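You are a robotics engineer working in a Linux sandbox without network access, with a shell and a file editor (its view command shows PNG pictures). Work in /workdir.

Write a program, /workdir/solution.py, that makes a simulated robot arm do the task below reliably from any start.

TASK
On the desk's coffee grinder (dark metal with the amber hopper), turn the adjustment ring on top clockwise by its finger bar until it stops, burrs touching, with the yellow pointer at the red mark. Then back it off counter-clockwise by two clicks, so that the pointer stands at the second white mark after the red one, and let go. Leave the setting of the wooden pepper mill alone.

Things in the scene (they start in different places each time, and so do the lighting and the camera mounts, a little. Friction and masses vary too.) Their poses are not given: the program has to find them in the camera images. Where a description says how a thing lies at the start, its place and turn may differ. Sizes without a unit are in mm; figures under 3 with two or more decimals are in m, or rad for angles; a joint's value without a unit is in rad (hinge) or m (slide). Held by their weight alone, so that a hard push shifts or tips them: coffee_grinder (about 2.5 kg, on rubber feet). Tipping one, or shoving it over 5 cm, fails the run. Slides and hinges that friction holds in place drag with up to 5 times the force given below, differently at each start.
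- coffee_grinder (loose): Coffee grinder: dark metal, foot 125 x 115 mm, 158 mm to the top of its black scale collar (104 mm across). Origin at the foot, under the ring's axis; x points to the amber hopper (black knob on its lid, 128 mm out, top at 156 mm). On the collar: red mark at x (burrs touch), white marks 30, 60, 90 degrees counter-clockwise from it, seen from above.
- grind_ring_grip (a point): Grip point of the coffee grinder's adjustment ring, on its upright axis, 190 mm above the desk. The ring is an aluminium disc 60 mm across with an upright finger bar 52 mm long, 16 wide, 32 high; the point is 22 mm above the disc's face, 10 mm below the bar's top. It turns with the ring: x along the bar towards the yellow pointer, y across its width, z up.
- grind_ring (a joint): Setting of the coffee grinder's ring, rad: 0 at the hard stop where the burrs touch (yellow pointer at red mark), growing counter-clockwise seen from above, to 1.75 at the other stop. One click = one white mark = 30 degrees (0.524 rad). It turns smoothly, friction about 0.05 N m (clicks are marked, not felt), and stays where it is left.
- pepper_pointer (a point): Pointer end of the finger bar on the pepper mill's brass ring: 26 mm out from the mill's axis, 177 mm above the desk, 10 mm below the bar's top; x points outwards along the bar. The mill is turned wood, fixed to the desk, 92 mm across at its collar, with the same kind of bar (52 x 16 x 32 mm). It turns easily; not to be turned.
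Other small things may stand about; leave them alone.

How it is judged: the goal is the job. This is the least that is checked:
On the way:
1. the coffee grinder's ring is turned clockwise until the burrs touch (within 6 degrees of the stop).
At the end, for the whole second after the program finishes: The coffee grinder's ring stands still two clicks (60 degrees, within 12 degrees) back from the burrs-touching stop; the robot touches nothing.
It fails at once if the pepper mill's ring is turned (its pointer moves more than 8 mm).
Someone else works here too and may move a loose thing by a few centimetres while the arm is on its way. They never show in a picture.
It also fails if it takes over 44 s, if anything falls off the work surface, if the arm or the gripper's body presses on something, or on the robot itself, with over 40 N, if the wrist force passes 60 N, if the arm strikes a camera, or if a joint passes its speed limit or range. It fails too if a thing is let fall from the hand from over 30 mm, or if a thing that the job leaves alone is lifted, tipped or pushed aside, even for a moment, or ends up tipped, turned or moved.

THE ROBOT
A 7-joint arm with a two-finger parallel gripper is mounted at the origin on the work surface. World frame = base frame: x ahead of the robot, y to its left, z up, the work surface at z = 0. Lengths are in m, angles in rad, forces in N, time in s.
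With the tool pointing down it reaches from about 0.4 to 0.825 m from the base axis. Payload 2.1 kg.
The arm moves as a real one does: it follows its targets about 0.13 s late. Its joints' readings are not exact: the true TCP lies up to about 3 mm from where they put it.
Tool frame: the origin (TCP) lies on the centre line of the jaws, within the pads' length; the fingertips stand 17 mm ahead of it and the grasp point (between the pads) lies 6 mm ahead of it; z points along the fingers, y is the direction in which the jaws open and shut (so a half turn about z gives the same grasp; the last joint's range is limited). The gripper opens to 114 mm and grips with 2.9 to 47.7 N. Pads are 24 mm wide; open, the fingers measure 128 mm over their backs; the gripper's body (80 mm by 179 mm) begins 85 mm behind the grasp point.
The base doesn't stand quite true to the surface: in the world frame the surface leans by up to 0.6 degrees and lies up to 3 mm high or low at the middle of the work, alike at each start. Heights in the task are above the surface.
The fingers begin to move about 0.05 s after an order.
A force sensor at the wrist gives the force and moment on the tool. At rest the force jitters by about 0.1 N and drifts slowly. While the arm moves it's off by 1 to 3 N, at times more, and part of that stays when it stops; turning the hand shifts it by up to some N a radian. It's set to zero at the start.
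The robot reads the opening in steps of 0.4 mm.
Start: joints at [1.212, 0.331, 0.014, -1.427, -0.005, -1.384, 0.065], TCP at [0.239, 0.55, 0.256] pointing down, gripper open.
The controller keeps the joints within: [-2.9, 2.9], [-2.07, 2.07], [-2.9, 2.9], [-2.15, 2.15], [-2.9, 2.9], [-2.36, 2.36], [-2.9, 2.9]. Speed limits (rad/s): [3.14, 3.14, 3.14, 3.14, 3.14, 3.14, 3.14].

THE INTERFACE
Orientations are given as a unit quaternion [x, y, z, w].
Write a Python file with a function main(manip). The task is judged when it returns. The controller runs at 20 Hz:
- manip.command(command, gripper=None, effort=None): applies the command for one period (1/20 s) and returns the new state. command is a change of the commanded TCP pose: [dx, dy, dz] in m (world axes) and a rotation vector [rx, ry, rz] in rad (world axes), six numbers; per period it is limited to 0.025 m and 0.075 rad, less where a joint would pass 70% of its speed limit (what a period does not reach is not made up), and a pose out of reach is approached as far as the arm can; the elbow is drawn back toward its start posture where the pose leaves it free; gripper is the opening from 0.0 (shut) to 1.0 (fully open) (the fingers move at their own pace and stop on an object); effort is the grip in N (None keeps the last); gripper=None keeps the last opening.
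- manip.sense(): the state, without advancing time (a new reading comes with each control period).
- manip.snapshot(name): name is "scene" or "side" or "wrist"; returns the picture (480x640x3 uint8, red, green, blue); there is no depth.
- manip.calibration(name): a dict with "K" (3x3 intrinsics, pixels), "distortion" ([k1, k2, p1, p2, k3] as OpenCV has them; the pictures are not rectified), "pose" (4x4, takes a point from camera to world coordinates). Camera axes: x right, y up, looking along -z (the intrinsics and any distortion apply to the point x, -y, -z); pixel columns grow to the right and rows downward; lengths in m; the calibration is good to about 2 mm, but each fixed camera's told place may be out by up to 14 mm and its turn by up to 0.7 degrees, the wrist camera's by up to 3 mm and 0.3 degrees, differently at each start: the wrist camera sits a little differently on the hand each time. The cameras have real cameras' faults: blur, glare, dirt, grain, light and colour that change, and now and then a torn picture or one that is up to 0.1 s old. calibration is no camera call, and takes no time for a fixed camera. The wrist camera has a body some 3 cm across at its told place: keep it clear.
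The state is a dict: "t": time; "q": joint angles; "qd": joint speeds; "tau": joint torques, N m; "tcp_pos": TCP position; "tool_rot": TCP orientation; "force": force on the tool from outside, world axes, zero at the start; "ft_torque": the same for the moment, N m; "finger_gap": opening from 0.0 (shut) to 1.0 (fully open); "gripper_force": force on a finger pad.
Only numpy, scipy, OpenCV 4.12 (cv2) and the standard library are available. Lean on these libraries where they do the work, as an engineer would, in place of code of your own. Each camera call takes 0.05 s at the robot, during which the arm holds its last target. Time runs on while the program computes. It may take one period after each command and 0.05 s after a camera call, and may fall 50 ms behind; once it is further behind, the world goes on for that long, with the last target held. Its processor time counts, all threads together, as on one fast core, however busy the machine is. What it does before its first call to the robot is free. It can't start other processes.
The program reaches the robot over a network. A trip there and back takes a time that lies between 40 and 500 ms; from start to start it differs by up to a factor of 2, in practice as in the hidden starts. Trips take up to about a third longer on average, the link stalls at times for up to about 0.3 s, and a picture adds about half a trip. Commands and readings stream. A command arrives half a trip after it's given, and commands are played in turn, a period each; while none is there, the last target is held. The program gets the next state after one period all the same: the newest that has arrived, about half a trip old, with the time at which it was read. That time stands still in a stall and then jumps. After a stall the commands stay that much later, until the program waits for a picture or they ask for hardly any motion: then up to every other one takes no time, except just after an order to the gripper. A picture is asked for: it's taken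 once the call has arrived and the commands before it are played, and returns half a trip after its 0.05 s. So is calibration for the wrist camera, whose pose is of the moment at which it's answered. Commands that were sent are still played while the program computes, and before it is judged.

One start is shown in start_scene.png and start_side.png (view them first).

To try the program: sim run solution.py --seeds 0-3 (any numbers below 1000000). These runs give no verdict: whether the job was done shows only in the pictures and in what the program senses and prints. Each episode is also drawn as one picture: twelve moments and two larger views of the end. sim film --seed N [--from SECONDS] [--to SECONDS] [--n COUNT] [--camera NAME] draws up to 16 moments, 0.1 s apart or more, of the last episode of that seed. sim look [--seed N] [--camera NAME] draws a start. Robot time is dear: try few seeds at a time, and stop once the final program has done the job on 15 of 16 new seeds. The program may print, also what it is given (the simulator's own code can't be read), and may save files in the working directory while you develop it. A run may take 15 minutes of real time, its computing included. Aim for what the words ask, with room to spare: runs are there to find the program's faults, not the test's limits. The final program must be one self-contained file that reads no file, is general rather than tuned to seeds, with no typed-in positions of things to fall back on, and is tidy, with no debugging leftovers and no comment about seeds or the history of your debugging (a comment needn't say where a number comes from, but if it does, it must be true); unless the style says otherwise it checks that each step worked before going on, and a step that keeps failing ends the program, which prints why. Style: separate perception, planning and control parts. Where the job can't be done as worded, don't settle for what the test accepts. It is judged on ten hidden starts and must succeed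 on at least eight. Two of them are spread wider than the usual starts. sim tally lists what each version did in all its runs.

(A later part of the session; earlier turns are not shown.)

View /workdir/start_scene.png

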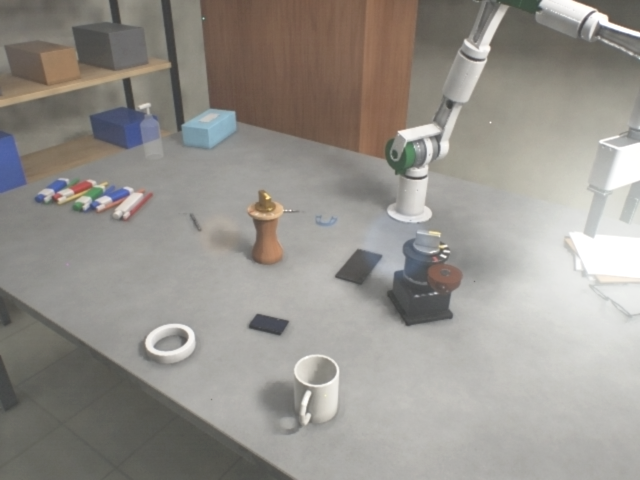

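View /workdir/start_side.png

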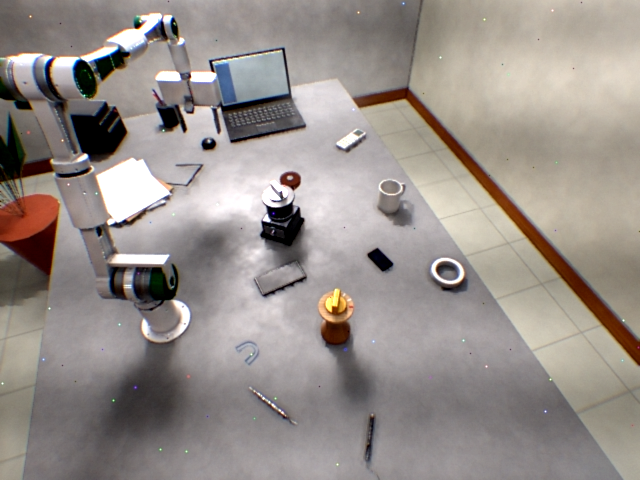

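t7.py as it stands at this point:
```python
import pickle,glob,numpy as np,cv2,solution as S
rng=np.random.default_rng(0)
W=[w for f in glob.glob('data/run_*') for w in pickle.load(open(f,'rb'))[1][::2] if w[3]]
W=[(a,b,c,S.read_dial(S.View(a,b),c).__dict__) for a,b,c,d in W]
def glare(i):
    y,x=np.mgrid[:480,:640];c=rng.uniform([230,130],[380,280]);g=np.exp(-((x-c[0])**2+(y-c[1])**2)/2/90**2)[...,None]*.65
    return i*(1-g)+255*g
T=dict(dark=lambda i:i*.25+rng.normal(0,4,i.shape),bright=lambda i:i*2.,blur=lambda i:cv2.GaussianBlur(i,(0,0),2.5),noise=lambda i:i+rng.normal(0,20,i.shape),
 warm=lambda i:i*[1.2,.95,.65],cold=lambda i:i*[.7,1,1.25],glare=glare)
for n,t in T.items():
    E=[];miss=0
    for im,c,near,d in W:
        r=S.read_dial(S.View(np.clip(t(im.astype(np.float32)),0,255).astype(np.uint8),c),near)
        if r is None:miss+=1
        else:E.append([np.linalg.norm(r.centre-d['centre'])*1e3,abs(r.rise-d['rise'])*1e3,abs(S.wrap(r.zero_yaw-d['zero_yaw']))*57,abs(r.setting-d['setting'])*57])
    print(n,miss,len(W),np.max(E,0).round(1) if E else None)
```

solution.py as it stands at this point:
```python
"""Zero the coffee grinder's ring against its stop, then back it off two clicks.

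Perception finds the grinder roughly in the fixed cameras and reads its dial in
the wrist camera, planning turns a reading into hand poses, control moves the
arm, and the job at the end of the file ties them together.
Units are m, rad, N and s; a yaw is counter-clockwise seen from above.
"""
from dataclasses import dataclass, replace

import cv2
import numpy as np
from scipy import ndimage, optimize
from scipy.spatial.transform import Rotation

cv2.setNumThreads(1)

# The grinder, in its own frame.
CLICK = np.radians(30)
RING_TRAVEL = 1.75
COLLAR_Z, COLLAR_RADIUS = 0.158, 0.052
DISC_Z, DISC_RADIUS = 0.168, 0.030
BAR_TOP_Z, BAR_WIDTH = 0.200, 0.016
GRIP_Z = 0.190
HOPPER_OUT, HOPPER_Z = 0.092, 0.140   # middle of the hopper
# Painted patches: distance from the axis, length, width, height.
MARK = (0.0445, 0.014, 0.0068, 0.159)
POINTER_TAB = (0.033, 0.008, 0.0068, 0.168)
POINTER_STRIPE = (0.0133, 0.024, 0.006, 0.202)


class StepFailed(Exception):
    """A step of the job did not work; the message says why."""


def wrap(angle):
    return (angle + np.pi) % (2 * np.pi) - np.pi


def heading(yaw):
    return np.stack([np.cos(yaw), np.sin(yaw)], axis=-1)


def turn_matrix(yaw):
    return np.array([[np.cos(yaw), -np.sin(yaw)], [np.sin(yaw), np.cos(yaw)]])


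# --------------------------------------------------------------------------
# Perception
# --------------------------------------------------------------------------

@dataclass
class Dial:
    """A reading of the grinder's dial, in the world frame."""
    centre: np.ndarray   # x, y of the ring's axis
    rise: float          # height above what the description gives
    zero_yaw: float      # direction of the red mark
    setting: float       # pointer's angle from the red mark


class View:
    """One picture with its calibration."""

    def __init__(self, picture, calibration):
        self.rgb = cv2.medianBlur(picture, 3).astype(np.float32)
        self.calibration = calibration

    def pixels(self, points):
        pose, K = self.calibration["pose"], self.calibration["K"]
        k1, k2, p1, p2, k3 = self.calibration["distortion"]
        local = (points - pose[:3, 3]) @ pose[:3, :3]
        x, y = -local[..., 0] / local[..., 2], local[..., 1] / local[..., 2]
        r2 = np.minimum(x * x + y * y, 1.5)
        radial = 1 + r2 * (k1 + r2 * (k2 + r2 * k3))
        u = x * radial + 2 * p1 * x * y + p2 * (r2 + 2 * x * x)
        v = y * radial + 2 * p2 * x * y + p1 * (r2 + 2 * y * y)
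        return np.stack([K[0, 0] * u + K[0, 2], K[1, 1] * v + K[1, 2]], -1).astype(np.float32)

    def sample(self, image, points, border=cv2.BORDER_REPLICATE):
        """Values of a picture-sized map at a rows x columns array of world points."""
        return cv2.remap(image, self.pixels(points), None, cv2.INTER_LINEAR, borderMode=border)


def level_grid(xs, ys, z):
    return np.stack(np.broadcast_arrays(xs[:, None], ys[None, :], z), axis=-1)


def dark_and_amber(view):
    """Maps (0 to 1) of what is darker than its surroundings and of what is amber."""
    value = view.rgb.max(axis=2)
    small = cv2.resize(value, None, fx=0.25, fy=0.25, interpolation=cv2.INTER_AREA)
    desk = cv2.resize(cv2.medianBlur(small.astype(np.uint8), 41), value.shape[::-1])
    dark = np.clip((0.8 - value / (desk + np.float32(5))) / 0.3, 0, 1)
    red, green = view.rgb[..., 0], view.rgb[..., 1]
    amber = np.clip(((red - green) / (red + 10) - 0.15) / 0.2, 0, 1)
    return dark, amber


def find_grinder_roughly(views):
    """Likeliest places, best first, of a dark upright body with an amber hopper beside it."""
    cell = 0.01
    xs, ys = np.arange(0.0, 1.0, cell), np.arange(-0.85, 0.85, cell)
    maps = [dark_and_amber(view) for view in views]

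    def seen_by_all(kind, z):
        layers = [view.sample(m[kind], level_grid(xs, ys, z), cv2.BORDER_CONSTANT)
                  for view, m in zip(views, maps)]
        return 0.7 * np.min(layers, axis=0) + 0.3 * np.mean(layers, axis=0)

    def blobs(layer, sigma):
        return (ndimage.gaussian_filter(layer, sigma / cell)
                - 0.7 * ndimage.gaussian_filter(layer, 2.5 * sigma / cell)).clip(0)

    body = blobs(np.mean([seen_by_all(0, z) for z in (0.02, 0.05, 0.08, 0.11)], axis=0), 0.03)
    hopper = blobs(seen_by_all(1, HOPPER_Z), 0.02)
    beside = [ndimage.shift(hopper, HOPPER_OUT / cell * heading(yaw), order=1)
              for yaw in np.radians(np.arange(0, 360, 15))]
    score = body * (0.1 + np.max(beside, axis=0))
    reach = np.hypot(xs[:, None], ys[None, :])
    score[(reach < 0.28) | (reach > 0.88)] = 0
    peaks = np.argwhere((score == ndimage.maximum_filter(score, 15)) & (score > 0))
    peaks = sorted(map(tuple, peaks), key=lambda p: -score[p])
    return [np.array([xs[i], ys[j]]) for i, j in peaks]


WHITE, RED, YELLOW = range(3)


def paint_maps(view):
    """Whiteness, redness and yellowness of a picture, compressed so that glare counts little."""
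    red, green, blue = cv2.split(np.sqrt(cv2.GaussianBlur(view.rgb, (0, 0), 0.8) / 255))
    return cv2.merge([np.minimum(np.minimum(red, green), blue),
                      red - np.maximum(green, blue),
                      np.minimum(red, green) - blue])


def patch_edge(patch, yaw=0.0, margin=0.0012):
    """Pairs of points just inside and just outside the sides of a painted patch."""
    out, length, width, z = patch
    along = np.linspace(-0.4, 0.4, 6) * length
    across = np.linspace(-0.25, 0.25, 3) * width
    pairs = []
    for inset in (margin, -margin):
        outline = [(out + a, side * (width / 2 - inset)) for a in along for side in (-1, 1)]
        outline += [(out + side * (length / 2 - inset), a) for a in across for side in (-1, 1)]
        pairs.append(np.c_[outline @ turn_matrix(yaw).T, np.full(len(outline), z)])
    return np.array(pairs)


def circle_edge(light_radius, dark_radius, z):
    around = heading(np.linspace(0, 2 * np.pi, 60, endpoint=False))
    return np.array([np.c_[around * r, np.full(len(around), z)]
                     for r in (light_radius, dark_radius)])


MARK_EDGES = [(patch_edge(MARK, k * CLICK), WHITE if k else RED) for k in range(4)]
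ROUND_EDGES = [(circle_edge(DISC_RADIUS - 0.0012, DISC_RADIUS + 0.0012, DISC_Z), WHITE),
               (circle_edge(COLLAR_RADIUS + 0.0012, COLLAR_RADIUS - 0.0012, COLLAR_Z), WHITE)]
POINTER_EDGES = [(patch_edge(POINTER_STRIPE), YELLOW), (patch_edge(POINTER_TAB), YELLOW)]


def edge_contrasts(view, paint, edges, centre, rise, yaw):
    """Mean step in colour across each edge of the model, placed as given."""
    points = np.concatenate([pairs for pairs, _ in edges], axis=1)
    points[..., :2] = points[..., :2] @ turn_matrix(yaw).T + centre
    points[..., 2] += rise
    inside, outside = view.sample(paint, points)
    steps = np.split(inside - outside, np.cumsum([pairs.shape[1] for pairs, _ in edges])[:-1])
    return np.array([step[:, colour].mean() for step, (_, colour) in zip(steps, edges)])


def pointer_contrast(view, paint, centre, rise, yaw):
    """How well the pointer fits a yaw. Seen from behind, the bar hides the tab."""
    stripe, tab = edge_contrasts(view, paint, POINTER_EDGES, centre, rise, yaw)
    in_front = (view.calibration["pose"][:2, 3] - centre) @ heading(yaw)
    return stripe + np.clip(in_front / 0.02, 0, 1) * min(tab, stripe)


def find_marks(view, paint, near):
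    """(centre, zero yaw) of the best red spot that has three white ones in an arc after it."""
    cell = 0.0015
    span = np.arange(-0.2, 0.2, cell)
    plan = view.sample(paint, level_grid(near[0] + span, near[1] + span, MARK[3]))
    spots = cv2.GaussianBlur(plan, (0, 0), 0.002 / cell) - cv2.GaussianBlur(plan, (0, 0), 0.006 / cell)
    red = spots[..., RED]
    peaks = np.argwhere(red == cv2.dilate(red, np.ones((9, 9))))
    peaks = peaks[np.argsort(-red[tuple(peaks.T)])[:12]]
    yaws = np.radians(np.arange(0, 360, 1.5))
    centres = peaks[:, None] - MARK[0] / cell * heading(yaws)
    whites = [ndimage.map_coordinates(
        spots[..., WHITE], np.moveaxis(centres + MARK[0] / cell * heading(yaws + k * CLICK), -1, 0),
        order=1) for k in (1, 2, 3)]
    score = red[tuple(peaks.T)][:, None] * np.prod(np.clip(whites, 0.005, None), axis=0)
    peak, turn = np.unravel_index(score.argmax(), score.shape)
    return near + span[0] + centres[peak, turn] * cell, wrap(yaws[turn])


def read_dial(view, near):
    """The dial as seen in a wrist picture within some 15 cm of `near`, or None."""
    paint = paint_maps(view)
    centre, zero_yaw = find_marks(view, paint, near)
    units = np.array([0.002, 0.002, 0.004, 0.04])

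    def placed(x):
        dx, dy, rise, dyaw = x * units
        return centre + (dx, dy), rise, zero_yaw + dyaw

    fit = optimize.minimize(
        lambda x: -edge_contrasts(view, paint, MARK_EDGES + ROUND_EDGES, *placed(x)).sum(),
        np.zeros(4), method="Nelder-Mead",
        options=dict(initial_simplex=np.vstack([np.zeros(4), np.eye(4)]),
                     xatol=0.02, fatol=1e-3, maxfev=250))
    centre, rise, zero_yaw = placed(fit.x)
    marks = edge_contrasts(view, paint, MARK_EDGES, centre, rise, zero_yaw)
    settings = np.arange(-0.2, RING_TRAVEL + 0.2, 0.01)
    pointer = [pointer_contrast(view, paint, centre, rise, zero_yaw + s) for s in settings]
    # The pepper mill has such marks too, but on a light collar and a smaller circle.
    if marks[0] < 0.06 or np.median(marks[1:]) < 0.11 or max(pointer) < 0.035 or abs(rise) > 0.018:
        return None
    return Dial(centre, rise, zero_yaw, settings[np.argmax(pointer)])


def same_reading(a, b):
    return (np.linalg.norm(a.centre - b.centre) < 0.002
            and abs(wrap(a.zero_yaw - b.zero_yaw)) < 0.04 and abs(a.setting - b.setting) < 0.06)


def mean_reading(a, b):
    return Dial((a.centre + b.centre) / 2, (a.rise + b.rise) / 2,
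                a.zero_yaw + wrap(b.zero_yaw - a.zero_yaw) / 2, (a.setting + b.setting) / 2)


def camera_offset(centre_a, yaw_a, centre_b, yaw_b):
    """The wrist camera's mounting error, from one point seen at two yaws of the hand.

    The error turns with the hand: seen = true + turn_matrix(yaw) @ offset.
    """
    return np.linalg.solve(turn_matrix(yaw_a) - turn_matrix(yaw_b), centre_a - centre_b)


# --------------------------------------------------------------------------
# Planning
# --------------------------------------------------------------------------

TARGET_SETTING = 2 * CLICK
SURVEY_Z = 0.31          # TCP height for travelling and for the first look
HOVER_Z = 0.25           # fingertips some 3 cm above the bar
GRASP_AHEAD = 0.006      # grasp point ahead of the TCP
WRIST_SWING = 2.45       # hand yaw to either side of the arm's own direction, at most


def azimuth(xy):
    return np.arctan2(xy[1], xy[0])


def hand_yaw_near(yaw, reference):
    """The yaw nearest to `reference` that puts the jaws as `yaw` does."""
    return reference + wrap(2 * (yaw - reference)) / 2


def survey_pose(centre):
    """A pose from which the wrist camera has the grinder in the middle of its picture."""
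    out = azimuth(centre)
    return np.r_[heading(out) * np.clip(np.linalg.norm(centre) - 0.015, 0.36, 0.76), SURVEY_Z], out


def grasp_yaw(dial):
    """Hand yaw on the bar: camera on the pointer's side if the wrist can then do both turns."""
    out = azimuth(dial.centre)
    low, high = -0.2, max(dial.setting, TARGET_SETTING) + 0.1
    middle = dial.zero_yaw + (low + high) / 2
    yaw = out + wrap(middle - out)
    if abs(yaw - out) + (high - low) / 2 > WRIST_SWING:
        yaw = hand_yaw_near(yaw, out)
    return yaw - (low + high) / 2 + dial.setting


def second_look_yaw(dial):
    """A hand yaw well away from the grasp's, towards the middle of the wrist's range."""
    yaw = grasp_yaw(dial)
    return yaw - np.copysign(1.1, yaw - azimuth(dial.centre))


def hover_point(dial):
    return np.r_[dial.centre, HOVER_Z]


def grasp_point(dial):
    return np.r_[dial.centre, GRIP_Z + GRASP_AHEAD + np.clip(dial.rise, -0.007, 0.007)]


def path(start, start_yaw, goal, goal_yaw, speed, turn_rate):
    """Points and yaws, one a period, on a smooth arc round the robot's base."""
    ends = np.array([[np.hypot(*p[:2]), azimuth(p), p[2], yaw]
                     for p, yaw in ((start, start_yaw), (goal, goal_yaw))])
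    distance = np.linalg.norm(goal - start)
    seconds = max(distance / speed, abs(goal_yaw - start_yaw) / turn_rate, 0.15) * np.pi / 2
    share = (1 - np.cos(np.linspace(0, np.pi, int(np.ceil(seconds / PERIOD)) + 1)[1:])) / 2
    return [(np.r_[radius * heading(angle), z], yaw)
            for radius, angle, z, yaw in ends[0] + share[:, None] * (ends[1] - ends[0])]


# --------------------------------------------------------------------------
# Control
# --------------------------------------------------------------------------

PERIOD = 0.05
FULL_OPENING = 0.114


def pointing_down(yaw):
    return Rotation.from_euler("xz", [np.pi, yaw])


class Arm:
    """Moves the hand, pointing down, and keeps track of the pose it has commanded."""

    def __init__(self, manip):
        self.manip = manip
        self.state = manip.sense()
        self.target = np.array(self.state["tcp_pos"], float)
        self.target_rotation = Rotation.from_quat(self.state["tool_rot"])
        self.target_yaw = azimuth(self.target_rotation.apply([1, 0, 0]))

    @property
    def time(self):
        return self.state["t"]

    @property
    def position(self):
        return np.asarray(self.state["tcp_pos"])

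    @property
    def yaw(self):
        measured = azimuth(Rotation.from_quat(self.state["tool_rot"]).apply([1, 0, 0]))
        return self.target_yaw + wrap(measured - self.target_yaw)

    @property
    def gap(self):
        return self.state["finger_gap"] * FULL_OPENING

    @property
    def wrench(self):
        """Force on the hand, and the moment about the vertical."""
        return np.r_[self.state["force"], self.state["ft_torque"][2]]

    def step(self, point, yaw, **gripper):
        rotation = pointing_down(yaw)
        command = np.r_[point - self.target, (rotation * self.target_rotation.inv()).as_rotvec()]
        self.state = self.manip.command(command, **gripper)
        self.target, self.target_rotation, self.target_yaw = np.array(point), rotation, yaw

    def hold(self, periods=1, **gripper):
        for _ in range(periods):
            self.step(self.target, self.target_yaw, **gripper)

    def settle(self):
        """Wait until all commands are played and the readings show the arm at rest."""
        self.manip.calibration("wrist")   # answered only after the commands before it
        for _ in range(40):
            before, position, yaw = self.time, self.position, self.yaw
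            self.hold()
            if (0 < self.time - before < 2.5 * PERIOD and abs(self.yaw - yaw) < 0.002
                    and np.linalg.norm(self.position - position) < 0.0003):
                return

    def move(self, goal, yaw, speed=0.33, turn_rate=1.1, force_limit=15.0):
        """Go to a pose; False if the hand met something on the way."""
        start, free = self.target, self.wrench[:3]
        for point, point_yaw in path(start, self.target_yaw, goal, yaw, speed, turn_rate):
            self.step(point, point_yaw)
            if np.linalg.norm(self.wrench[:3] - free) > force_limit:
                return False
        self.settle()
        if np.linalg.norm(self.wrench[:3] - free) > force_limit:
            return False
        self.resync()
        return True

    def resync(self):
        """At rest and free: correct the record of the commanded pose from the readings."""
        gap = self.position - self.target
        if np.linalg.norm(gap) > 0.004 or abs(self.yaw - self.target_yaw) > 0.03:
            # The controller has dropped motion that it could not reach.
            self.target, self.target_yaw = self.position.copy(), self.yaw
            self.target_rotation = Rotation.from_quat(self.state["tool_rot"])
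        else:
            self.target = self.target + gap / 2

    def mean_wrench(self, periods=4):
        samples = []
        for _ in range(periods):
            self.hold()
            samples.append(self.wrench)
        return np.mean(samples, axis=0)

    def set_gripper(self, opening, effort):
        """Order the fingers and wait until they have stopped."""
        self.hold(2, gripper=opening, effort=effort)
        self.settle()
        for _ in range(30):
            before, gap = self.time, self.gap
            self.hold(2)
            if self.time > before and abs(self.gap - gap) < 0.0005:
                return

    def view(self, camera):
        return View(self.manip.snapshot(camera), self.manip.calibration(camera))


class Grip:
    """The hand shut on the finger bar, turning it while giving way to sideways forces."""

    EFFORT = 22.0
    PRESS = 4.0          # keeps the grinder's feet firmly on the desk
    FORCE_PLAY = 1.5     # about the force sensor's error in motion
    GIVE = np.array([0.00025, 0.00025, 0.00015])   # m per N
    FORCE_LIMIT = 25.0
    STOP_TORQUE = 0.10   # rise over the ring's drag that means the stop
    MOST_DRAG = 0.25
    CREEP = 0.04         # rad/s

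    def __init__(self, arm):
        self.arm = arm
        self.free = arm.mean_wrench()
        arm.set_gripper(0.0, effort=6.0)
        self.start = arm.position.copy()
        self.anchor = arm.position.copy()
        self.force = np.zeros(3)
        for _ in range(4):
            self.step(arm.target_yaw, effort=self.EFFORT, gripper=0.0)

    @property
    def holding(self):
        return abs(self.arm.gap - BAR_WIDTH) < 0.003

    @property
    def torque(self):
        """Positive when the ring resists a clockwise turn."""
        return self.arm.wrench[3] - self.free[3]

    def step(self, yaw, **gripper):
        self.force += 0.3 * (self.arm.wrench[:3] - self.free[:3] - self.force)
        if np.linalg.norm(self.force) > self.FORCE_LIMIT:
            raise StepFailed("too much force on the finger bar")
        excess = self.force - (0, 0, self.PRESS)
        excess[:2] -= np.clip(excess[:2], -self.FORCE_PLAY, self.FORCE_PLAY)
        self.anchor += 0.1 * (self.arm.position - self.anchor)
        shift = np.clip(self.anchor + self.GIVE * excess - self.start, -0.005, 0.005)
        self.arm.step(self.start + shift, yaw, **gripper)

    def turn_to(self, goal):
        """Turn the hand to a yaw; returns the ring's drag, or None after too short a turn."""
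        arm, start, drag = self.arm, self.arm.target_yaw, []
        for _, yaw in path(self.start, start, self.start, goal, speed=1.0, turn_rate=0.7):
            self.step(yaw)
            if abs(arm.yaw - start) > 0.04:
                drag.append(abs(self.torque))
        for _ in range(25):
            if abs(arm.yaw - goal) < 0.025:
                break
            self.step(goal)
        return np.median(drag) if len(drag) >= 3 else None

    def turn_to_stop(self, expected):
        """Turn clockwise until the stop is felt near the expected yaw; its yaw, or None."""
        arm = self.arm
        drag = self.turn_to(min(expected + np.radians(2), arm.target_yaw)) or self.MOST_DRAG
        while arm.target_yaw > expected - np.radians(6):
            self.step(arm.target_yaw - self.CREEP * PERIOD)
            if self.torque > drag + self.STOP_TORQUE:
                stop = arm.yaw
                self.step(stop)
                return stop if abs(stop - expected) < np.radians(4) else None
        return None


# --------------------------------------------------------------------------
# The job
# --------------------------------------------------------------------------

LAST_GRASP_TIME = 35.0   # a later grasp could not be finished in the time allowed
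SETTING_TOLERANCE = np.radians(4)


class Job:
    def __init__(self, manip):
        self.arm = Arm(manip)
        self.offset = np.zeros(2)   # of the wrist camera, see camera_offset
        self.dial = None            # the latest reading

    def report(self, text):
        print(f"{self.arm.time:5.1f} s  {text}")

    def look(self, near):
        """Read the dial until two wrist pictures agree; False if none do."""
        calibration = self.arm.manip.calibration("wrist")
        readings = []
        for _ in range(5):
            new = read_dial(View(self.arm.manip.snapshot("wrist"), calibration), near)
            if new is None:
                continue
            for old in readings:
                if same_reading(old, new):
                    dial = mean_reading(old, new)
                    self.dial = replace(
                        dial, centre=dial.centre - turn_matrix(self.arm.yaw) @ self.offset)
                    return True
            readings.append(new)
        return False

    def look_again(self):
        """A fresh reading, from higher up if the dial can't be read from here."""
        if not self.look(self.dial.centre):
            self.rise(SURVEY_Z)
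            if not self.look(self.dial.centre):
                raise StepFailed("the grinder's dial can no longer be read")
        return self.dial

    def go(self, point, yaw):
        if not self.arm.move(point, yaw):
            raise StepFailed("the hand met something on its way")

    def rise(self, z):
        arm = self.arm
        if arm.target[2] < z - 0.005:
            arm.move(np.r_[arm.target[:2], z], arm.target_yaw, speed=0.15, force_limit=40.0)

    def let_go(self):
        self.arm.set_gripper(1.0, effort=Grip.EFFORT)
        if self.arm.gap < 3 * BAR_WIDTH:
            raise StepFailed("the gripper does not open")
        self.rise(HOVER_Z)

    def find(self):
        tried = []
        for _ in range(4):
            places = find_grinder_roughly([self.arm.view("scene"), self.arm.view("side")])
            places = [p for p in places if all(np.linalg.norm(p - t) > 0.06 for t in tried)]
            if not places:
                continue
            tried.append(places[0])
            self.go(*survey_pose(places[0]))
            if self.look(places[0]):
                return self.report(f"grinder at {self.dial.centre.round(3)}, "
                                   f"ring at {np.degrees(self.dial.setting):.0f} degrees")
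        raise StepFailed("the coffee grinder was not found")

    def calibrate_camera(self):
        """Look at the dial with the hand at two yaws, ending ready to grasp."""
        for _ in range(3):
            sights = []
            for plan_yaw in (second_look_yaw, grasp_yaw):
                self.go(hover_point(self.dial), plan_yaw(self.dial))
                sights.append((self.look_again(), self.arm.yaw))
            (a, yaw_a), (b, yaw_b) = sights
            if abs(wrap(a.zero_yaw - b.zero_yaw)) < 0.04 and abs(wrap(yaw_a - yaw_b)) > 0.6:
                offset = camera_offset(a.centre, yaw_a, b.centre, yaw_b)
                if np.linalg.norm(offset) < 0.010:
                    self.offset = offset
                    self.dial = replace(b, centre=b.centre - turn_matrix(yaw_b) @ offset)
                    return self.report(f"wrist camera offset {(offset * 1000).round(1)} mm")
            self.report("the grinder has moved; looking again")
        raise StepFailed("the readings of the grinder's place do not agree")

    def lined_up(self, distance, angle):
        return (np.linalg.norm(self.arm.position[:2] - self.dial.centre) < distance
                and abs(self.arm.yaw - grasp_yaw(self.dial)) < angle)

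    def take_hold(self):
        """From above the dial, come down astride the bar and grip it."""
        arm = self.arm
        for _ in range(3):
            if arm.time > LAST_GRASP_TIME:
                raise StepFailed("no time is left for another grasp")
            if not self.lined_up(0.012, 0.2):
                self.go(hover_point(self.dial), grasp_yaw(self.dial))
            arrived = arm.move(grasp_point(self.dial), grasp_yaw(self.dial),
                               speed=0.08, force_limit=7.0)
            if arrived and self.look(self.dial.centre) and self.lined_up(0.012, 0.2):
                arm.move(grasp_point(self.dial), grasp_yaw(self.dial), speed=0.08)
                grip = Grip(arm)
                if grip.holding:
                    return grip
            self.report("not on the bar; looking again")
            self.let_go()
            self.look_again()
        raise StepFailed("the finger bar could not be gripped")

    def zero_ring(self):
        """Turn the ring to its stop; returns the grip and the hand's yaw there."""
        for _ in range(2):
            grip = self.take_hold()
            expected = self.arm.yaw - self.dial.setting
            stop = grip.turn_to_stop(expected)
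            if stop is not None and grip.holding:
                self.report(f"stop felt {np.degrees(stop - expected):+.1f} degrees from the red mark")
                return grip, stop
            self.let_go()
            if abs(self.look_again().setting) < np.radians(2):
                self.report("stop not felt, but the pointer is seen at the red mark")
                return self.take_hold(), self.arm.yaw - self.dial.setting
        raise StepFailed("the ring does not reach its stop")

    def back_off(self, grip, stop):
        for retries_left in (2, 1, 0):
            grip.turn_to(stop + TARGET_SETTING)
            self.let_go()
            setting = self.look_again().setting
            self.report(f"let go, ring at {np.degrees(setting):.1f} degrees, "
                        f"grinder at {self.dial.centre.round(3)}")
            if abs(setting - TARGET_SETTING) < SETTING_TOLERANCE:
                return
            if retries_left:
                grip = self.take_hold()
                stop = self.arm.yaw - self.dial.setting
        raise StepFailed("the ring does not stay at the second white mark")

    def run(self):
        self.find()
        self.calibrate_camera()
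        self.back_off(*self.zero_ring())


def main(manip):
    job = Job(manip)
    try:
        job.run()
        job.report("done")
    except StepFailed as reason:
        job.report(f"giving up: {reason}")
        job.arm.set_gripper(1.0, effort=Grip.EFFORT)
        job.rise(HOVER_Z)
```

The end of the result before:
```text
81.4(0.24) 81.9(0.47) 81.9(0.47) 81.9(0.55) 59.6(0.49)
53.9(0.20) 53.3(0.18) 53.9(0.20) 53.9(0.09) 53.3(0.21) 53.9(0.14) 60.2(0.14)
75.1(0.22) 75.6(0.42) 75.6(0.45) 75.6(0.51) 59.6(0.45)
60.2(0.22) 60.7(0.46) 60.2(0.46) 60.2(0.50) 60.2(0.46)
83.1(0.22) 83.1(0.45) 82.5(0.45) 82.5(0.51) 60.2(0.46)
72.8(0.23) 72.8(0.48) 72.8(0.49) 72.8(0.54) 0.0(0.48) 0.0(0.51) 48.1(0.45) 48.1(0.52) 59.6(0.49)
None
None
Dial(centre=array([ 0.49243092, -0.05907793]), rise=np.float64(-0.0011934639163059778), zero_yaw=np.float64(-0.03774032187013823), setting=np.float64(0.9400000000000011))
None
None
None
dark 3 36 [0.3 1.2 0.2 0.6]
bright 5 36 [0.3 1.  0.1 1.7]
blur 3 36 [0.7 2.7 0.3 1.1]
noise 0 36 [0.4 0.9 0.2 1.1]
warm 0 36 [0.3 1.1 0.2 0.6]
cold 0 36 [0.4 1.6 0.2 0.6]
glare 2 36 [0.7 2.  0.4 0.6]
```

```bash
cd /workdir; sed -i 's/np.median(marks\[1:\]) < 0.11/np.median(marks[1:]) < 0.08/' solution.py; python3 t7.py; sed -n '175,420p' solution.py; python3 -m pyflakes solution.py; awk 'length>100' solution.py; grep -n BAR_TOP solution.py
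```

```text
dark 0 36 [0.3 1.2 0.2 1.1]
bright 5 36 [0.3 1.  0.1 1.7]
blur 0 36 [0.7 2.7 0.3 1.1]
noise 0 36 [0.4 0.9 0.2 1.1]
warm 0 36 [0.3 1.1 0.2 0.6]
cold 0 36 [0.4 1.6 0.2 0.6]
glare 2 36 [0.7 2.  0.4 0.6]
    return stripe + np.clip(in_front / 0.02, 0, 1) * min(tab, stripe)


def find_marks(view, paint, near):
    """(centre, zero yaw) of the best red spot that has three white ones in an arc after it."""
    cell = 0.0015
    span = np.arange(-0.2, 0.2, cell)
    plan = view.sample(paint, level_grid(near[0] + span, near[1] + span, MARK[3]))
    spots = cv2.GaussianBlur(plan, (0, 0), 0.002 / cell) - cv2.GaussianBlur(plan, (0, 0), 0.006 / cell)
    red = spots[..., RED]
    peaks = np.argwhere(red == cv2.dilate(red, np.ones((9, 9))))
    peaks = peaks[np.argsort(-red[tuple(peaks.T)])[:12]]
    yaws = np.radians(np.arange(0, 360, 1.5))
    centres = peaks[:, None] - MARK[0] / cell * heading(yaws)
    whites = [ndimage.map_coordinates(
        spots[..., WHITE], np.moveaxis(centres + MARK[0] / cell * heading(yaws + k * CLICK), -1, 0),
        order=1) for k in (1, 2, 3)]
    score = red[tuple(peaks.T)][:, None] * np.prod(np.clip(whites, 0.005, None), axis=0)
    peak, turn = np.unravel_index(score.argmax(), score.shape)
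    return near + span[0] + centres[peak, turn] * cell, wrap(yaws[turn])


def read_dial(view, near):
    """The dial as seen in a wrist picture within some 15 cm of `near`, or None."""
    paint = paint_maps(view)
    centre, zero_yaw = find_marks(view, paint, near)
    units = np.array([0.002, 0.002, 0.004, 0.04])

    def placed(x):
        dx, dy, rise, dyaw = x * units
        return centre + (dx, dy), rise, zero_yaw + dyaw

    fit = optimize.minimize(
        lambda x: -edge_contrasts(view, paint, MARK_EDGES + ROUND_EDGES, *placed(x)).sum(),
        np.zeros(4), method="Nelder-Mead",
        options=dict(initial_simplex=np.vstack([np.zeros(4), np.eye(4)]),
                     xatol=0.02, fatol=1e-3, maxfev=250))
    centre, rise, zero_yaw = placed(fit.x)
    marks = edge_contrasts(view, paint, MARK_EDGES, centre, rise, zero_yaw)
    settings = np.arange(-0.2, RING_TRAVEL + 0.2, 0.01)
    pointer = [pointer_contrast(view, paint, centre, rise, zero_yaw + s) for s in settings]
    # The pepper mill has such marks too, but on a light collar and a smaller circle.
    if marks[0] < 0.06 or np.median(marks[1:]) < 0.08 or max(pointer) < 0.035 or abs(rise) > 0.018:
        return None
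    return Dial(centre, rise, zero_yaw, settings[np.argmax(pointer)])


def same_reading(a, b):
    return (np.linalg.norm(a.centre - b.centre) < 0.002
            and abs(wrap(a.zero_yaw - b.zero_yaw)) < 0.04 and abs(a.setting - b.setting) < 0.06)


def mean_reading(a, b):
    return Dial((a.centre + b.centre) / 2, (a.rise + b.rise) / 2,
                a.zero_yaw + wrap(b.zero_yaw - a.zero_yaw) / 2, (a.setting + b.setting) / 2)


def camera_offset(centre_a, yaw_a, centre_b, yaw_b):
    """The wrist camera's mounting error, from one point seen at two yaws of the hand.

    The error turns with the hand: seen = true + turn_matrix(yaw) @ offset.
    """
    return np.linalg.solve(turn_matrix(yaw_a) - turn_matrix(yaw_b), centre_a - centre_b)


# --------------------------------------------------------------------------
# Planning
# --------------------------------------------------------------------------

TARGET_SETTING = 2 * CLICK
SURVEY_Z = 0.31          # TCP height for travelling and for the first look
HOVER_Z = 0.25           # fingertips some 3 cm above the bar
GRASP_AHEAD = 0.006      # grasp point ahead of the TCP
WRIST_SWING = 2.45       # hand yaw to either side of the arm's own direction, at most


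def azimuth(xy):
    return np.arctan2(xy[1], xy[0])


def hand_yaw_near(yaw, reference):
    """The yaw nearest to `reference` that puts the jaws as `yaw` does."""
    return reference + wrap(2 * (yaw - reference)) / 2


def survey_pose(centre):
    """A pose from which the wrist camera has the grinder in the middle of its picture."""
    out = azimuth(centre)
    return np.r_[heading(out) * np.clip(np.linalg.norm(centre) - 0.015, 0.36, 0.76), SURVEY_Z], out


def grasp_yaw(dial):
    """Hand yaw on the bar: camera on the pointer's side if the wrist can then do both turns."""
    out = azimuth(dial.centre)
    low, high = -0.2, max(dial.setting, TARGET_SETTING) + 0.1
    middle = dial.zero_yaw + (low + high) / 2
    yaw = out + wrap(middle - out)
    if abs(yaw - out) + (high - low) / 2 > WRIST_SWING:
        yaw = hand_yaw_near(yaw, out)
    return yaw - (low + high) / 2 + dial.setting


def second_look_yaw(dial):
    """A hand yaw well away from the grasp's, towards the middle of the wrist's range."""
    yaw = grasp_yaw(dial)
    return yaw - np.copysign(1.1, yaw - azimuth(dial.centre))


def hover_point(dial):
    return np.r_[dial.centre, HOVER_Z]


def grasp_point(dial):
    return np.r_[dial.centre, GRIP_Z + GRASP_AHEAD + np.clip(dial.rise, -0.007, 0.007)]


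def path(start, start_yaw, goal, goal_yaw, speed, turn_rate):
    """Points and yaws, one a period, on a smooth arc round the robot's base."""
    ends = np.array([[np.hypot(*p[:2]), azimuth(p), p[2], yaw]
                     for p, yaw in ((start, start_yaw), (goal, goal_yaw))])
    distance = np.linalg.norm(goal - start)
    seconds = max(distance / speed, abs(goal_yaw - start_yaw) / turn_rate, 0.15) * np.pi / 2
    share = (1 - np.cos(np.linspace(0, np.pi, int(np.ceil(seconds / PERIOD)) + 1)[1:])) / 2
    return [(np.r_[radius * heading(angle), z], yaw)
            for radius, angle, z, yaw in ends[0] + share[:, None] * (ends[1] - ends[0])]


# --------------------------------------------------------------------------
# Control
# --------------------------------------------------------------------------

PERIOD = 0.05
FULL_OPENING = 0.114


def pointing_down(yaw):
    return Rotation.from_euler("xz", [np.pi, yaw])


class Arm:
    """Moves the hand, pointing down, and keeps track of the pose it has commanded."""

    def __init__(self, manip):
        self.manip = manip
        self.state = manip.sense()
        self.target = np.array(self.state["tcp_pos"], float)
        self.target_rotation = Rotation.from_quat(self.state["tool_rot"])
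        self.target_yaw = azimuth(self.target_rotation.apply([1, 0, 0]))

    @property
    def time(self):
        return self.state["t"]

    @property
    def position(self):
        return np.asarray(self.state["tcp_pos"])

    @property
    def yaw(self):
        measured = azimuth(Rotation.from_quat(self.state["tool_rot"]).apply([1, 0, 0]))
        return self.target_yaw + wrap(measured - self.target_yaw)

    @property
    def gap(self):
        return self.state["finger_gap"] * FULL_OPENING

    @property
    def wrench(self):
        """Force on the hand, and the moment about the vertical."""
        return np.r_[self.state["force"], self.state["ft_torque"][2]]

    def step(self, point, yaw, **gripper):
        rotation = pointing_down(yaw)
        command = np.r_[point - self.target, (rotation * self.target_rotation.inv()).as_rotvec()]
        self.state = self.manip.command(command, **gripper)
        self.target, self.target_rotation, self.target_yaw = np.array(point), rotation, yaw

    def hold(self, periods=1, **gripper):
        for _ in range(periods):
            self.step(self.target, self.target_yaw, **gripper)

    def settle(self):
        """Wait until all commands are played and the readings show the arm at rest."""
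        self.manip.calibration("wrist")   # answered only after the commands before it
        for _ in range(40):
            before, position, yaw = self.time, self.position, self.yaw
            self.hold()
            if (0 < self.time - before < 2.5 * PERIOD and abs(self.yaw - yaw) < 0.002
                    and np.linalg.norm(self.position - position) < 0.0003):
                return

    def move(self, goal, yaw, speed=0.33, turn_rate=1.1, force_limit=15.0):
        """Go to a pose; False if the hand met something on the way."""
        start, free = self.target, self.wrench[:3]
        for point, point_yaw in path(start, self.target_yaw, goal, yaw, speed, turn_rate):
            self.step(point, point_yaw)
            if np.linalg.norm(self.wrench[:3] - free) > force_limit:
                return False
        self.settle()
        if np.linalg.norm(self.wrench[:3] - free) > force_limit:
            return False
        self.resync()
        return True

    def resync(self):
        """At rest and free: correct the record of the commanded pose from the readings."""
        gap = self.position - self.target
        if np.linalg.norm(gap) > 0.004 or abs(self.yaw - self.target_yaw) > 0.03:
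            # The controller has dropped motion that it could not reach.
            self.target, self.target_yaw = self.position.copy(), self.yaw
            self.target_rotation = Rotation.from_quat(self.state["tool_rot"])
        else:
            self.target = self.target + gap / 2

    def mean_wrench(self, periods=4):
        samples = []
        for _ in range(periods):
            self.hold()
            samples.append(self.wrench)
        return np.mean(samples, axis=0)

    def set_gripper(self, opening, effort):
        """Order the fingers and wait until they have stopped."""
        self.hold(2, gripper=opening, effort=effort)
        self.settle()
        for _ in range(30):
            before, gap = self.time, self.gap
            self.hold(2)
            if self.time > before and abs(self.gap - gap) < 0.0005:
                return

    def view(self, camera):
        return View(self.manip.snapshot(camera), self.manip.calibration(camera))


class Grip:
    """The hand shut on the finger bar, turning it while giving way to sideways forces."""

    EFFORT = 22.0
    PRESS = 4.0          # keeps the grinder's feet firmly on the desk
    FORCE_PLAY = 1.5     # about the force sensor's error in motion
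    GIVE = np.array([0.00025, 0.00025, 0.00015])   # m per N
    FORCE_LIMIT = 25.0
    STOP_TORQUE = 0.10   # rise over the ring's drag that means the stop
    MOST_DRAG = 0.25
    CREEP = 0.04         # rad/s
    spots = cv2.GaussianBlur(plan, (0, 0), 0.002 / cell) - cv2.GaussianBlur(plan, (0, 0), 0.006 / cell)
                self.report(f"stop felt {np.degrees(stop - expected):+.1f} degrees from the red mark")
22:BAR_TOP_Z, BAR_WIDTH = 0.200, 0.016
```

```bash
cd /workdir; python3 - <<'E'
s=open('solution.py').read()
def rep(a,b):
    global s
    assert s.count(a)==1,a
    s=s.replace(a,b)
rep("BAR_TOP_Z, BAR_WIDTH = 0.200, 0.016","BAR_WIDTH = 0.016")
rep("    spots = cv2.GaussianBlur(plan, (0, 0), 0.002 / cell) - cv2.GaussianBlur(plan, (0, 0), 0.006 / cell)",
"    spots = (cv2.GaussianBlur(plan, (0, 0), 0.002 / cell)\n             - cv2.GaussianBlur(plan, (0, 0), 0.006 / cell))")
rep("""f"stop felt {np.degrees(stop - expected):+.1f} degrees from the red mark")""","""f"stop felt, {np.degrees(stop - expected):+.1f} degrees from the mark")""")
a=s.index("def grasp_yaw(dial)");b=s.index("def hover_point")
s=s[:a]+'''def plan_stop_yaw(dial):
    """Hand yaw at the stop: camera on the pointer's side if the wrist can then do both turns."""
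    out = azimuth(dial.centre)
    low, high = -0.2, max(dial.setting, TARGET_SETTING) + 0.1
    middle = out + wrap(dial.zero_yaw + (low + high) / 2 - out)
    if abs(middle - out) + (high - low) / 2 > WRIST_SWING:
        middle = hand_yaw_near(middle, out)
    return middle - (low + high) / 2


def grasp_yaw(dial, stop_yaw):
    """Hand yaw on the bar, the same way round as the planned `stop_yaw`."""
    return hand_yaw_near(dial.zero_yaw, stop_yaw) + dial.setting


def second_look_yaw(dial, stop_yaw):
    """A hand yaw well away from the grasp's, towards the middle of the wrist's range."""
    yaw = grasp_yaw(dial, stop_yaw)
    return yaw - np.copysign(1.1, yaw - azimuth(dial.centre))


'''+s[b:]
s=s.replace("grasp_yaw(self.dial)","self.bar_yaw")
rep("plan_yaw(self.dial)","plan_yaw(self.dial, self.stop_yaw)")
rep("""            sights = []
""","""            self.stop_yaw = plan_stop_yaw(self.dial)
            sights = []
""")
rep("""        self.dial = None            # the latest reading
""","""        self.dial = None            # the latest reading
        self.stop_yaw = None        # planned yaw of the hand at the ring's stop

    @property
    def bar_yaw(self):
        return grasp_yaw(self.dial, self.stop_yaw)
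""")
rep("""self.bar_yaw,
                               speed=0.08""","self.bar_yaw, speed=0.08")
rep("SURVEY_Z = 0.31          # TCP height for travelling and for the first look","SURVEY_Z = 0.31          # TCP height for the first look")
open('solution.py','w').write(s)
E
sim run solution.py --seeds 100-107
```

```text
seed 100: ran (19.17 s, 0.05 s of it while the program computed)
  peaks (forces smoothed over 0.04 s; joint_speed as a share of its limit): {'wrist_N': 6.93, 'joint_speed': 0.33}
  printed:
      2.9 s  grinder at [0.553 0.182], ring at 39 degrees
      6.7 s  wrist camera offset [-4.5 -0.8] mm
     13.0 s  stop felt, +0.1 degrees from the mark
     17.6 s  let go, ring at 59.6 degrees, grinder at [0.557 0.184]
     17.6 s  done
seed 101: ran (20.21 s, 0.05 s of it while the program computed)
  peaks (forces smoothed over 0.04 s; joint_speed as a share of its limit): {'wrist_N': 4.59, 'joint_speed': 0.34}
  printed:
      3.7 s  grinder at [ 0.493 -0.046], ring at 41 degrees
      7.3 s  wrist camera offset [-4.2 -0.7] mm
     14.3 s  stop felt, +0.0 degrees from the mark
     18.6 s  let go, ring at 59.6 degrees, grinder at [ 0.498 -0.046]
     18.6 s  done
seed 102: ran (19.73 s)
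  peaks (forces smoothed over 0.04 s; joint_speed as a share of its limit): {'wrist_N': 6.55, 'joint_speed': 0.35}
  printed:
      2.5 s  grinder at [0.386 0.205], ring at 42 degrees
      6.5 s  wrist camera offset [-2.  -0.3] mm
     13.5 s  stop felt, +0.1 degrees from the mark
     18.1 s  let go, ring at 59.6 degrees, grinder at [0.389 0.205]
     18.1 s  done
seed 103: ran (21.73 s, 0.06 s of it while the program computed)
  peaks (forces smoothed over 0.04 s; joint_speed as a share of its limit): {'wrist_N': 4.65, 'joint_speed': 0.33}
  printed:
      5.2 s  grinder at [ 0.498 -0.315], ring at 53 degrees
      8.8 s  wrist camera offset [-4.2 -2. ] mm
     15.7 s  stop felt, -0.1 degrees from the mark
     20.1 s  let go, ring at 59.6 degrees, grinder at [ 0.502 -0.315]
     20.1 s  done
seed 104: ran (20.13 s, 0.06 s of it while the program computed)
  peaks (forces smoothed over 0.04 s; joint_speed as a share of its limit): {'wrist_N': 6.13, 'joint_speed': 0.33}
  printed:
      2.6 s  grinder at [0.563 0.254], ring at 74 degrees
      6.3 s  wrist camera offset [-4.1  0.1] mm
     14.1 s  stop felt, -0.0 degrees from the mark
     18.5 s  let go, ring at 60.2 degrees, grinder at [0.567 0.255]
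     18.5 s  done
seed 105: ran (20.16 s)
  peaks (forces smoothed over 0.04 s; joint_speed as a share of its limit): {'wrist_N': 5.71, 'joint_speed': 0.33}
  printed:
      2.6 s  grinder at [0.518 0.207], ring at 44 degrees
      6.7 s  wrist camera offset [-2. -3.] mm
     13.8 s  stop felt, -0.1 degrees from the mark
     18.6 s  let go, ring at 59.9 degrees, grinder at [0.519 0.21 ]
     18.6 s  done
seed 106: ran (21.57 s, 0.05 s of it while the program computed)
  peaks (forces smoothed over 0.04 s; joint_speed as a share of its limit): {'wrist_N': 4.51, 'joint_speed': 0.33}
  printed:
      5.2 s  grinder at [ 0.642 -0.249], ring at 32 degrees
      9.0 s  wrist camera offset [-2.6 -1. ] mm
     15.3 s  stop felt, +0.1 degrees from the mark
     19.9 s  let go, ring at 59.6 degrees, grinder at [ 0.644 -0.251]
     19.9 s  done
seed 107: ran (20.76 s)
  peaks (forces smoothed over 0.04 s; joint_speed as a share of its limit): {'wrist_N': 5.24, 'joint_speed': 0.33}
  printed:
      3.5 s  grinder at [0.641 0.107], ring at 73 degrees
      7.0 s  wrist camera offset [-2.1 -1.3] mm
     14.9 s  stop felt, -0.3 degrees from the mark
     19.2 s  let go, ring at 59.6 degrees, grinder at [0.643 0.107]
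     19.2 s  done
seed 100 drawn, picture: /workdir/pics/film_29_100.png
seed 101 drawn, picture: /workdir/pics/film_29_101.png
seed 102 drawn, picture: /workdir/pics/film_29_102.png
seed 103 drawn, picture: /workdir/pics/film_29_103.png
seed 104 drawn, picture: /workdir/pics/film_29_104.png
seed 105 drawn, picture: /workdir/pics/film_29_105.png
seed 106 drawn, picture: /workdir/pics/film_29_106.png
seed 107 drawn, picture: /workdir/pics/film_29_107.png
8 run
```

```bash
cd /workdir; sim run solution.py --seeds 108-115 | grep -v 'drawn\|offset'; python3 -c "
import cv2,numpy as np,glob
I=[cv2.resize(cv2.imread(glob.glob(f'pics/film_*_{s}.png')[0])[675:,:600],(480,360),interpolation=cv2.INTER_AREA) for s in range(100,116)]
cv2.imwrite('a.png',np.vstack([np.hstack(I[k*4:k*4+4]) for k in range(4)]))"; sim tally
```

View /workdir/a.png

```text
seed 108: ran (21.07 s, 0.06 s of it while the program computed)
  peaks (forces smoothed over 0.04 s; joint_speed as a share of its limit): {'wrist_N': 5.69, 'joint_speed': 0.32}
  printed:
      3.0 s  grinder at [0.608 0.294], ring at 63 degrees
     14.9 s  stop felt, -0.1 degrees from the mark
     19.4 s  let go, ring at 60.2 degrees, grinder at [0.612 0.296]
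     19.4 s  done
seed 109: ran (22.67 s, 0.06 s of it while the program computed)
  peaks (forces smoothed over 0.04 s; joint_speed as a share of its limit): {'wrist_N': 4.64, 'joint_speed': 0.34}
  printed:
      4.1 s  grinder at [ 0.49  -0.134], ring at 83 degrees
     16.6 s  stop felt, -0.1 degrees from the mark
     21.0 s  let go, ring at 59.6 degrees, grinder at [ 0.492 -0.131]
     21.0 s  done
seed 110: ran (20.94 s, 0.06 s of it while the program computed)
  peaks (forces smoothed over 0.04 s; joint_speed as a share of its limit): {'wrist_N': 4.68, 'joint_speed': 0.34}
  printed:
      4.3 s  grinder at [ 0.561 -0.112], ring at 53 degrees
     14.8 s  stop felt, +0.1 degrees from the mark
     19.3 s  let go, ring at 59.6 degrees, grinder at [ 0.564 -0.112]
     19.3 s  done
seed 111: ran (20.49 s, 0.06 s of it while the program computed)
  peaks (forces smoothed over 0.04 s; joint_speed as a share of its limit): {'wrist_N': 4.53, 'joint_speed': 0.36}
  printed:
      3.1 s  grinder at [0.42  0.077], ring at 40 degrees
     14.2 s  stop felt, -0.4 degrees from the mark
     18.9 s  let go, ring at 59.6 degrees, grinder at [0.423 0.077]
     18.9 s  done
seed 112: ran (20.44 s, 0.05 s of it while the program computed)
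  peaks (forces smoothed over 0.04 s; joint_speed as a share of its limit): {'wrist_N': 5.3, 'joint_speed': 0.35}
  printed:
      2.5 s  grinder at [0.471 0.219], ring at 68 degrees
     14.0 s  stop felt, -0.0 degrees from the mark
     18.8 s  let go, ring at 59.6 degrees, grinder at [0.473 0.221]
     18.8 s  done
seed 113: ran (19.53 s, 0.05 s of it while the program computed)
  peaks (forces smoothed over 0.04 s; joint_speed as a share of its limit): {'wrist_N': 4.88, 'joint_speed': 0.34}
  printed:
      2.9 s  grinder at [0.507 0.147], ring at 68 degrees
     13.6 s  stop felt, +0.1 degrees from the mark
     17.9 s  let go, ring at 60.2 degrees, grinder at [0.506 0.148]
     17.9 s  done
seed 114: ran (20.59 s, 0.05 s of it while the program computed)
  peaks (forces smoothed over 0.04 s; joint_speed as a share of its limit): {'wrist_N': 7.39, 'joint_speed': 0.32}
  printed:
      4.9 s  grinder at [ 0.551 -0.275], ring at 35 degrees
     14.7 s  stop felt, -0.0 degrees from the mark
     19.0 s  let go, ring at 59.6 degrees, grinder at [ 0.553 -0.276]
     19.0 s  done
seed 115: ran (22.64 s, 0.05 s of it while the program computed)
  peaks (forces smoothed over 0.04 s; joint_speed as a share of its limit): {'wrist_N': 5.89, 'joint_speed': 0.33}
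  printed:
      5.2 s  grinder at [ 0.483 -0.343], ring at 54 degrees
     16.2 s  stop felt, +0.2 degrees from the mark
     20.9 s  let go, ring at 59.9 degrees, grinder at [ 0.483 -0.343]
     20.9 s  done
8 run
version 1, probe0.py: 1 runs, on seeds 1; peak wrist force 0 N, highest fall 0 mm, largest shift of a thing to be left alone 0 mm
version 2, probe1.py: 6 runs, on seeds 1-6; peak wrist force 1 N, highest fall 0 mm, largest shift of a thing to be left alone 0 mm
version 3, probe2.py: 2 runs, on seeds 2,5; peak wrist force 14 N, highest fall 0 mm, largest shift of a thing to be left alone 0 mm
version 4, probe3.py: 2 runs, on seeds 7-8; peak wrist force 4 N, highest fall 0 mm, largest shift of a thing to be left alone 0 mm
version 5, dev.py: 4 runs, on seeds 5,9-11; peak wrist force 9 N, highest fall 0 mm, largest shift of a thing to be left alone 0 mm
version 6, dev.py: 4 runs, on seeds 12-15; peak wrist force 6 N, highest fall 0 mm, largest shift of a thing to be left alone 0 mm
version 7, devA.py: 1 runs, on seeds 9; peak wrist force 6 N, highest fall 0 mm, largest shift of a thing to be left alone 0 mm
version 8, devB.py: 1 runs, on seeds 16; peak wrist force 6 N, highest fall 0 mm, largest shift of a thing to be left alone 0 mm
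version 9, solution.py as it stands: 16 runs, on seeds 100-115; peak wrist force 7 N, highest fall 0 mm, largest shift of a thing to be left alone 0 mm
```

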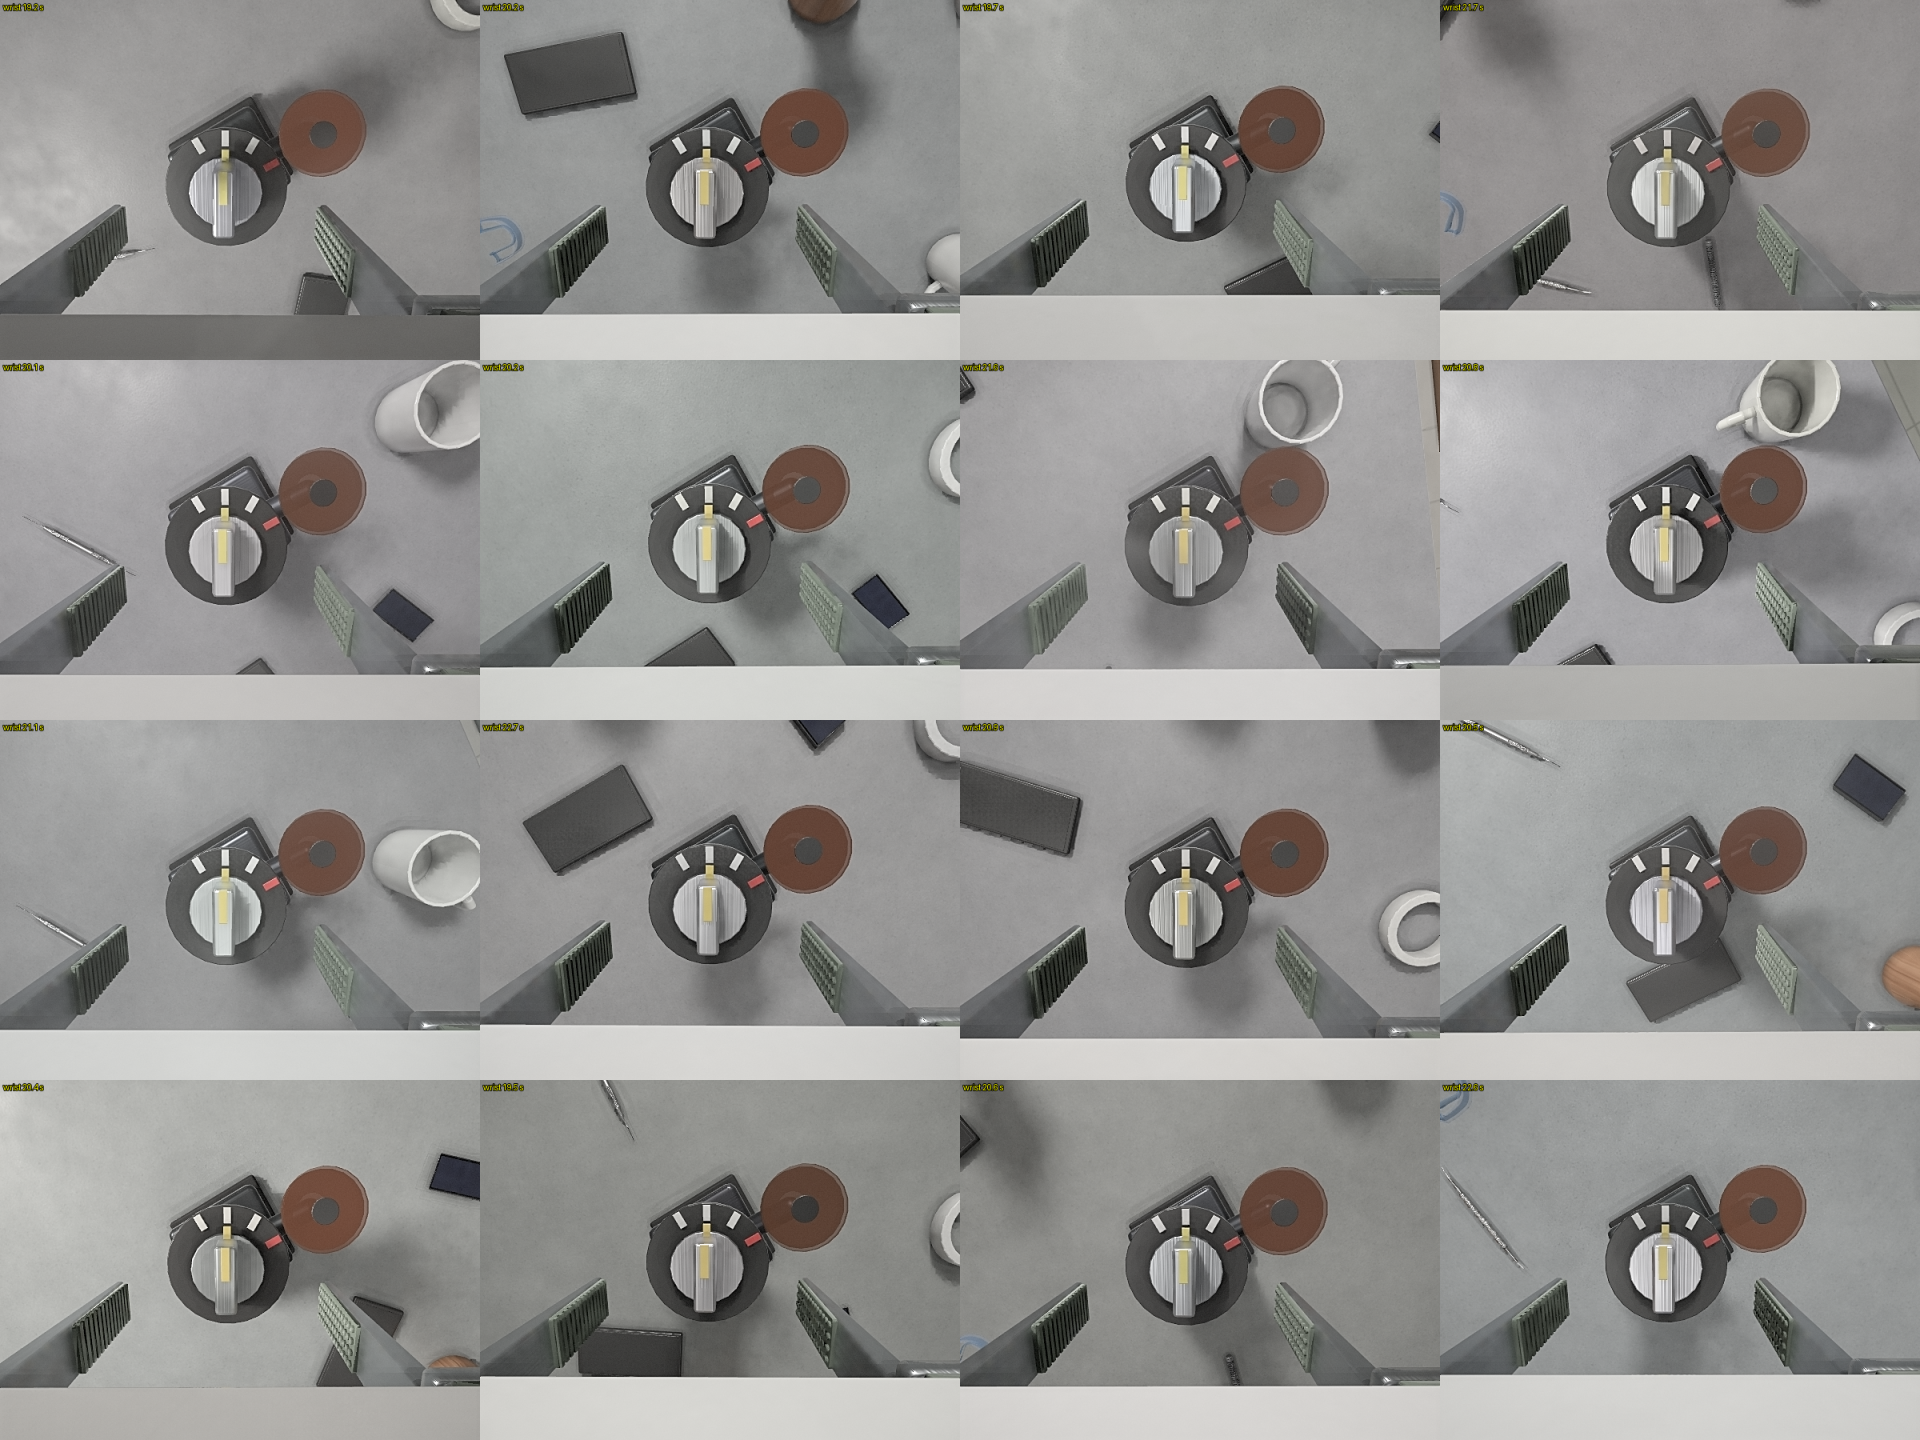

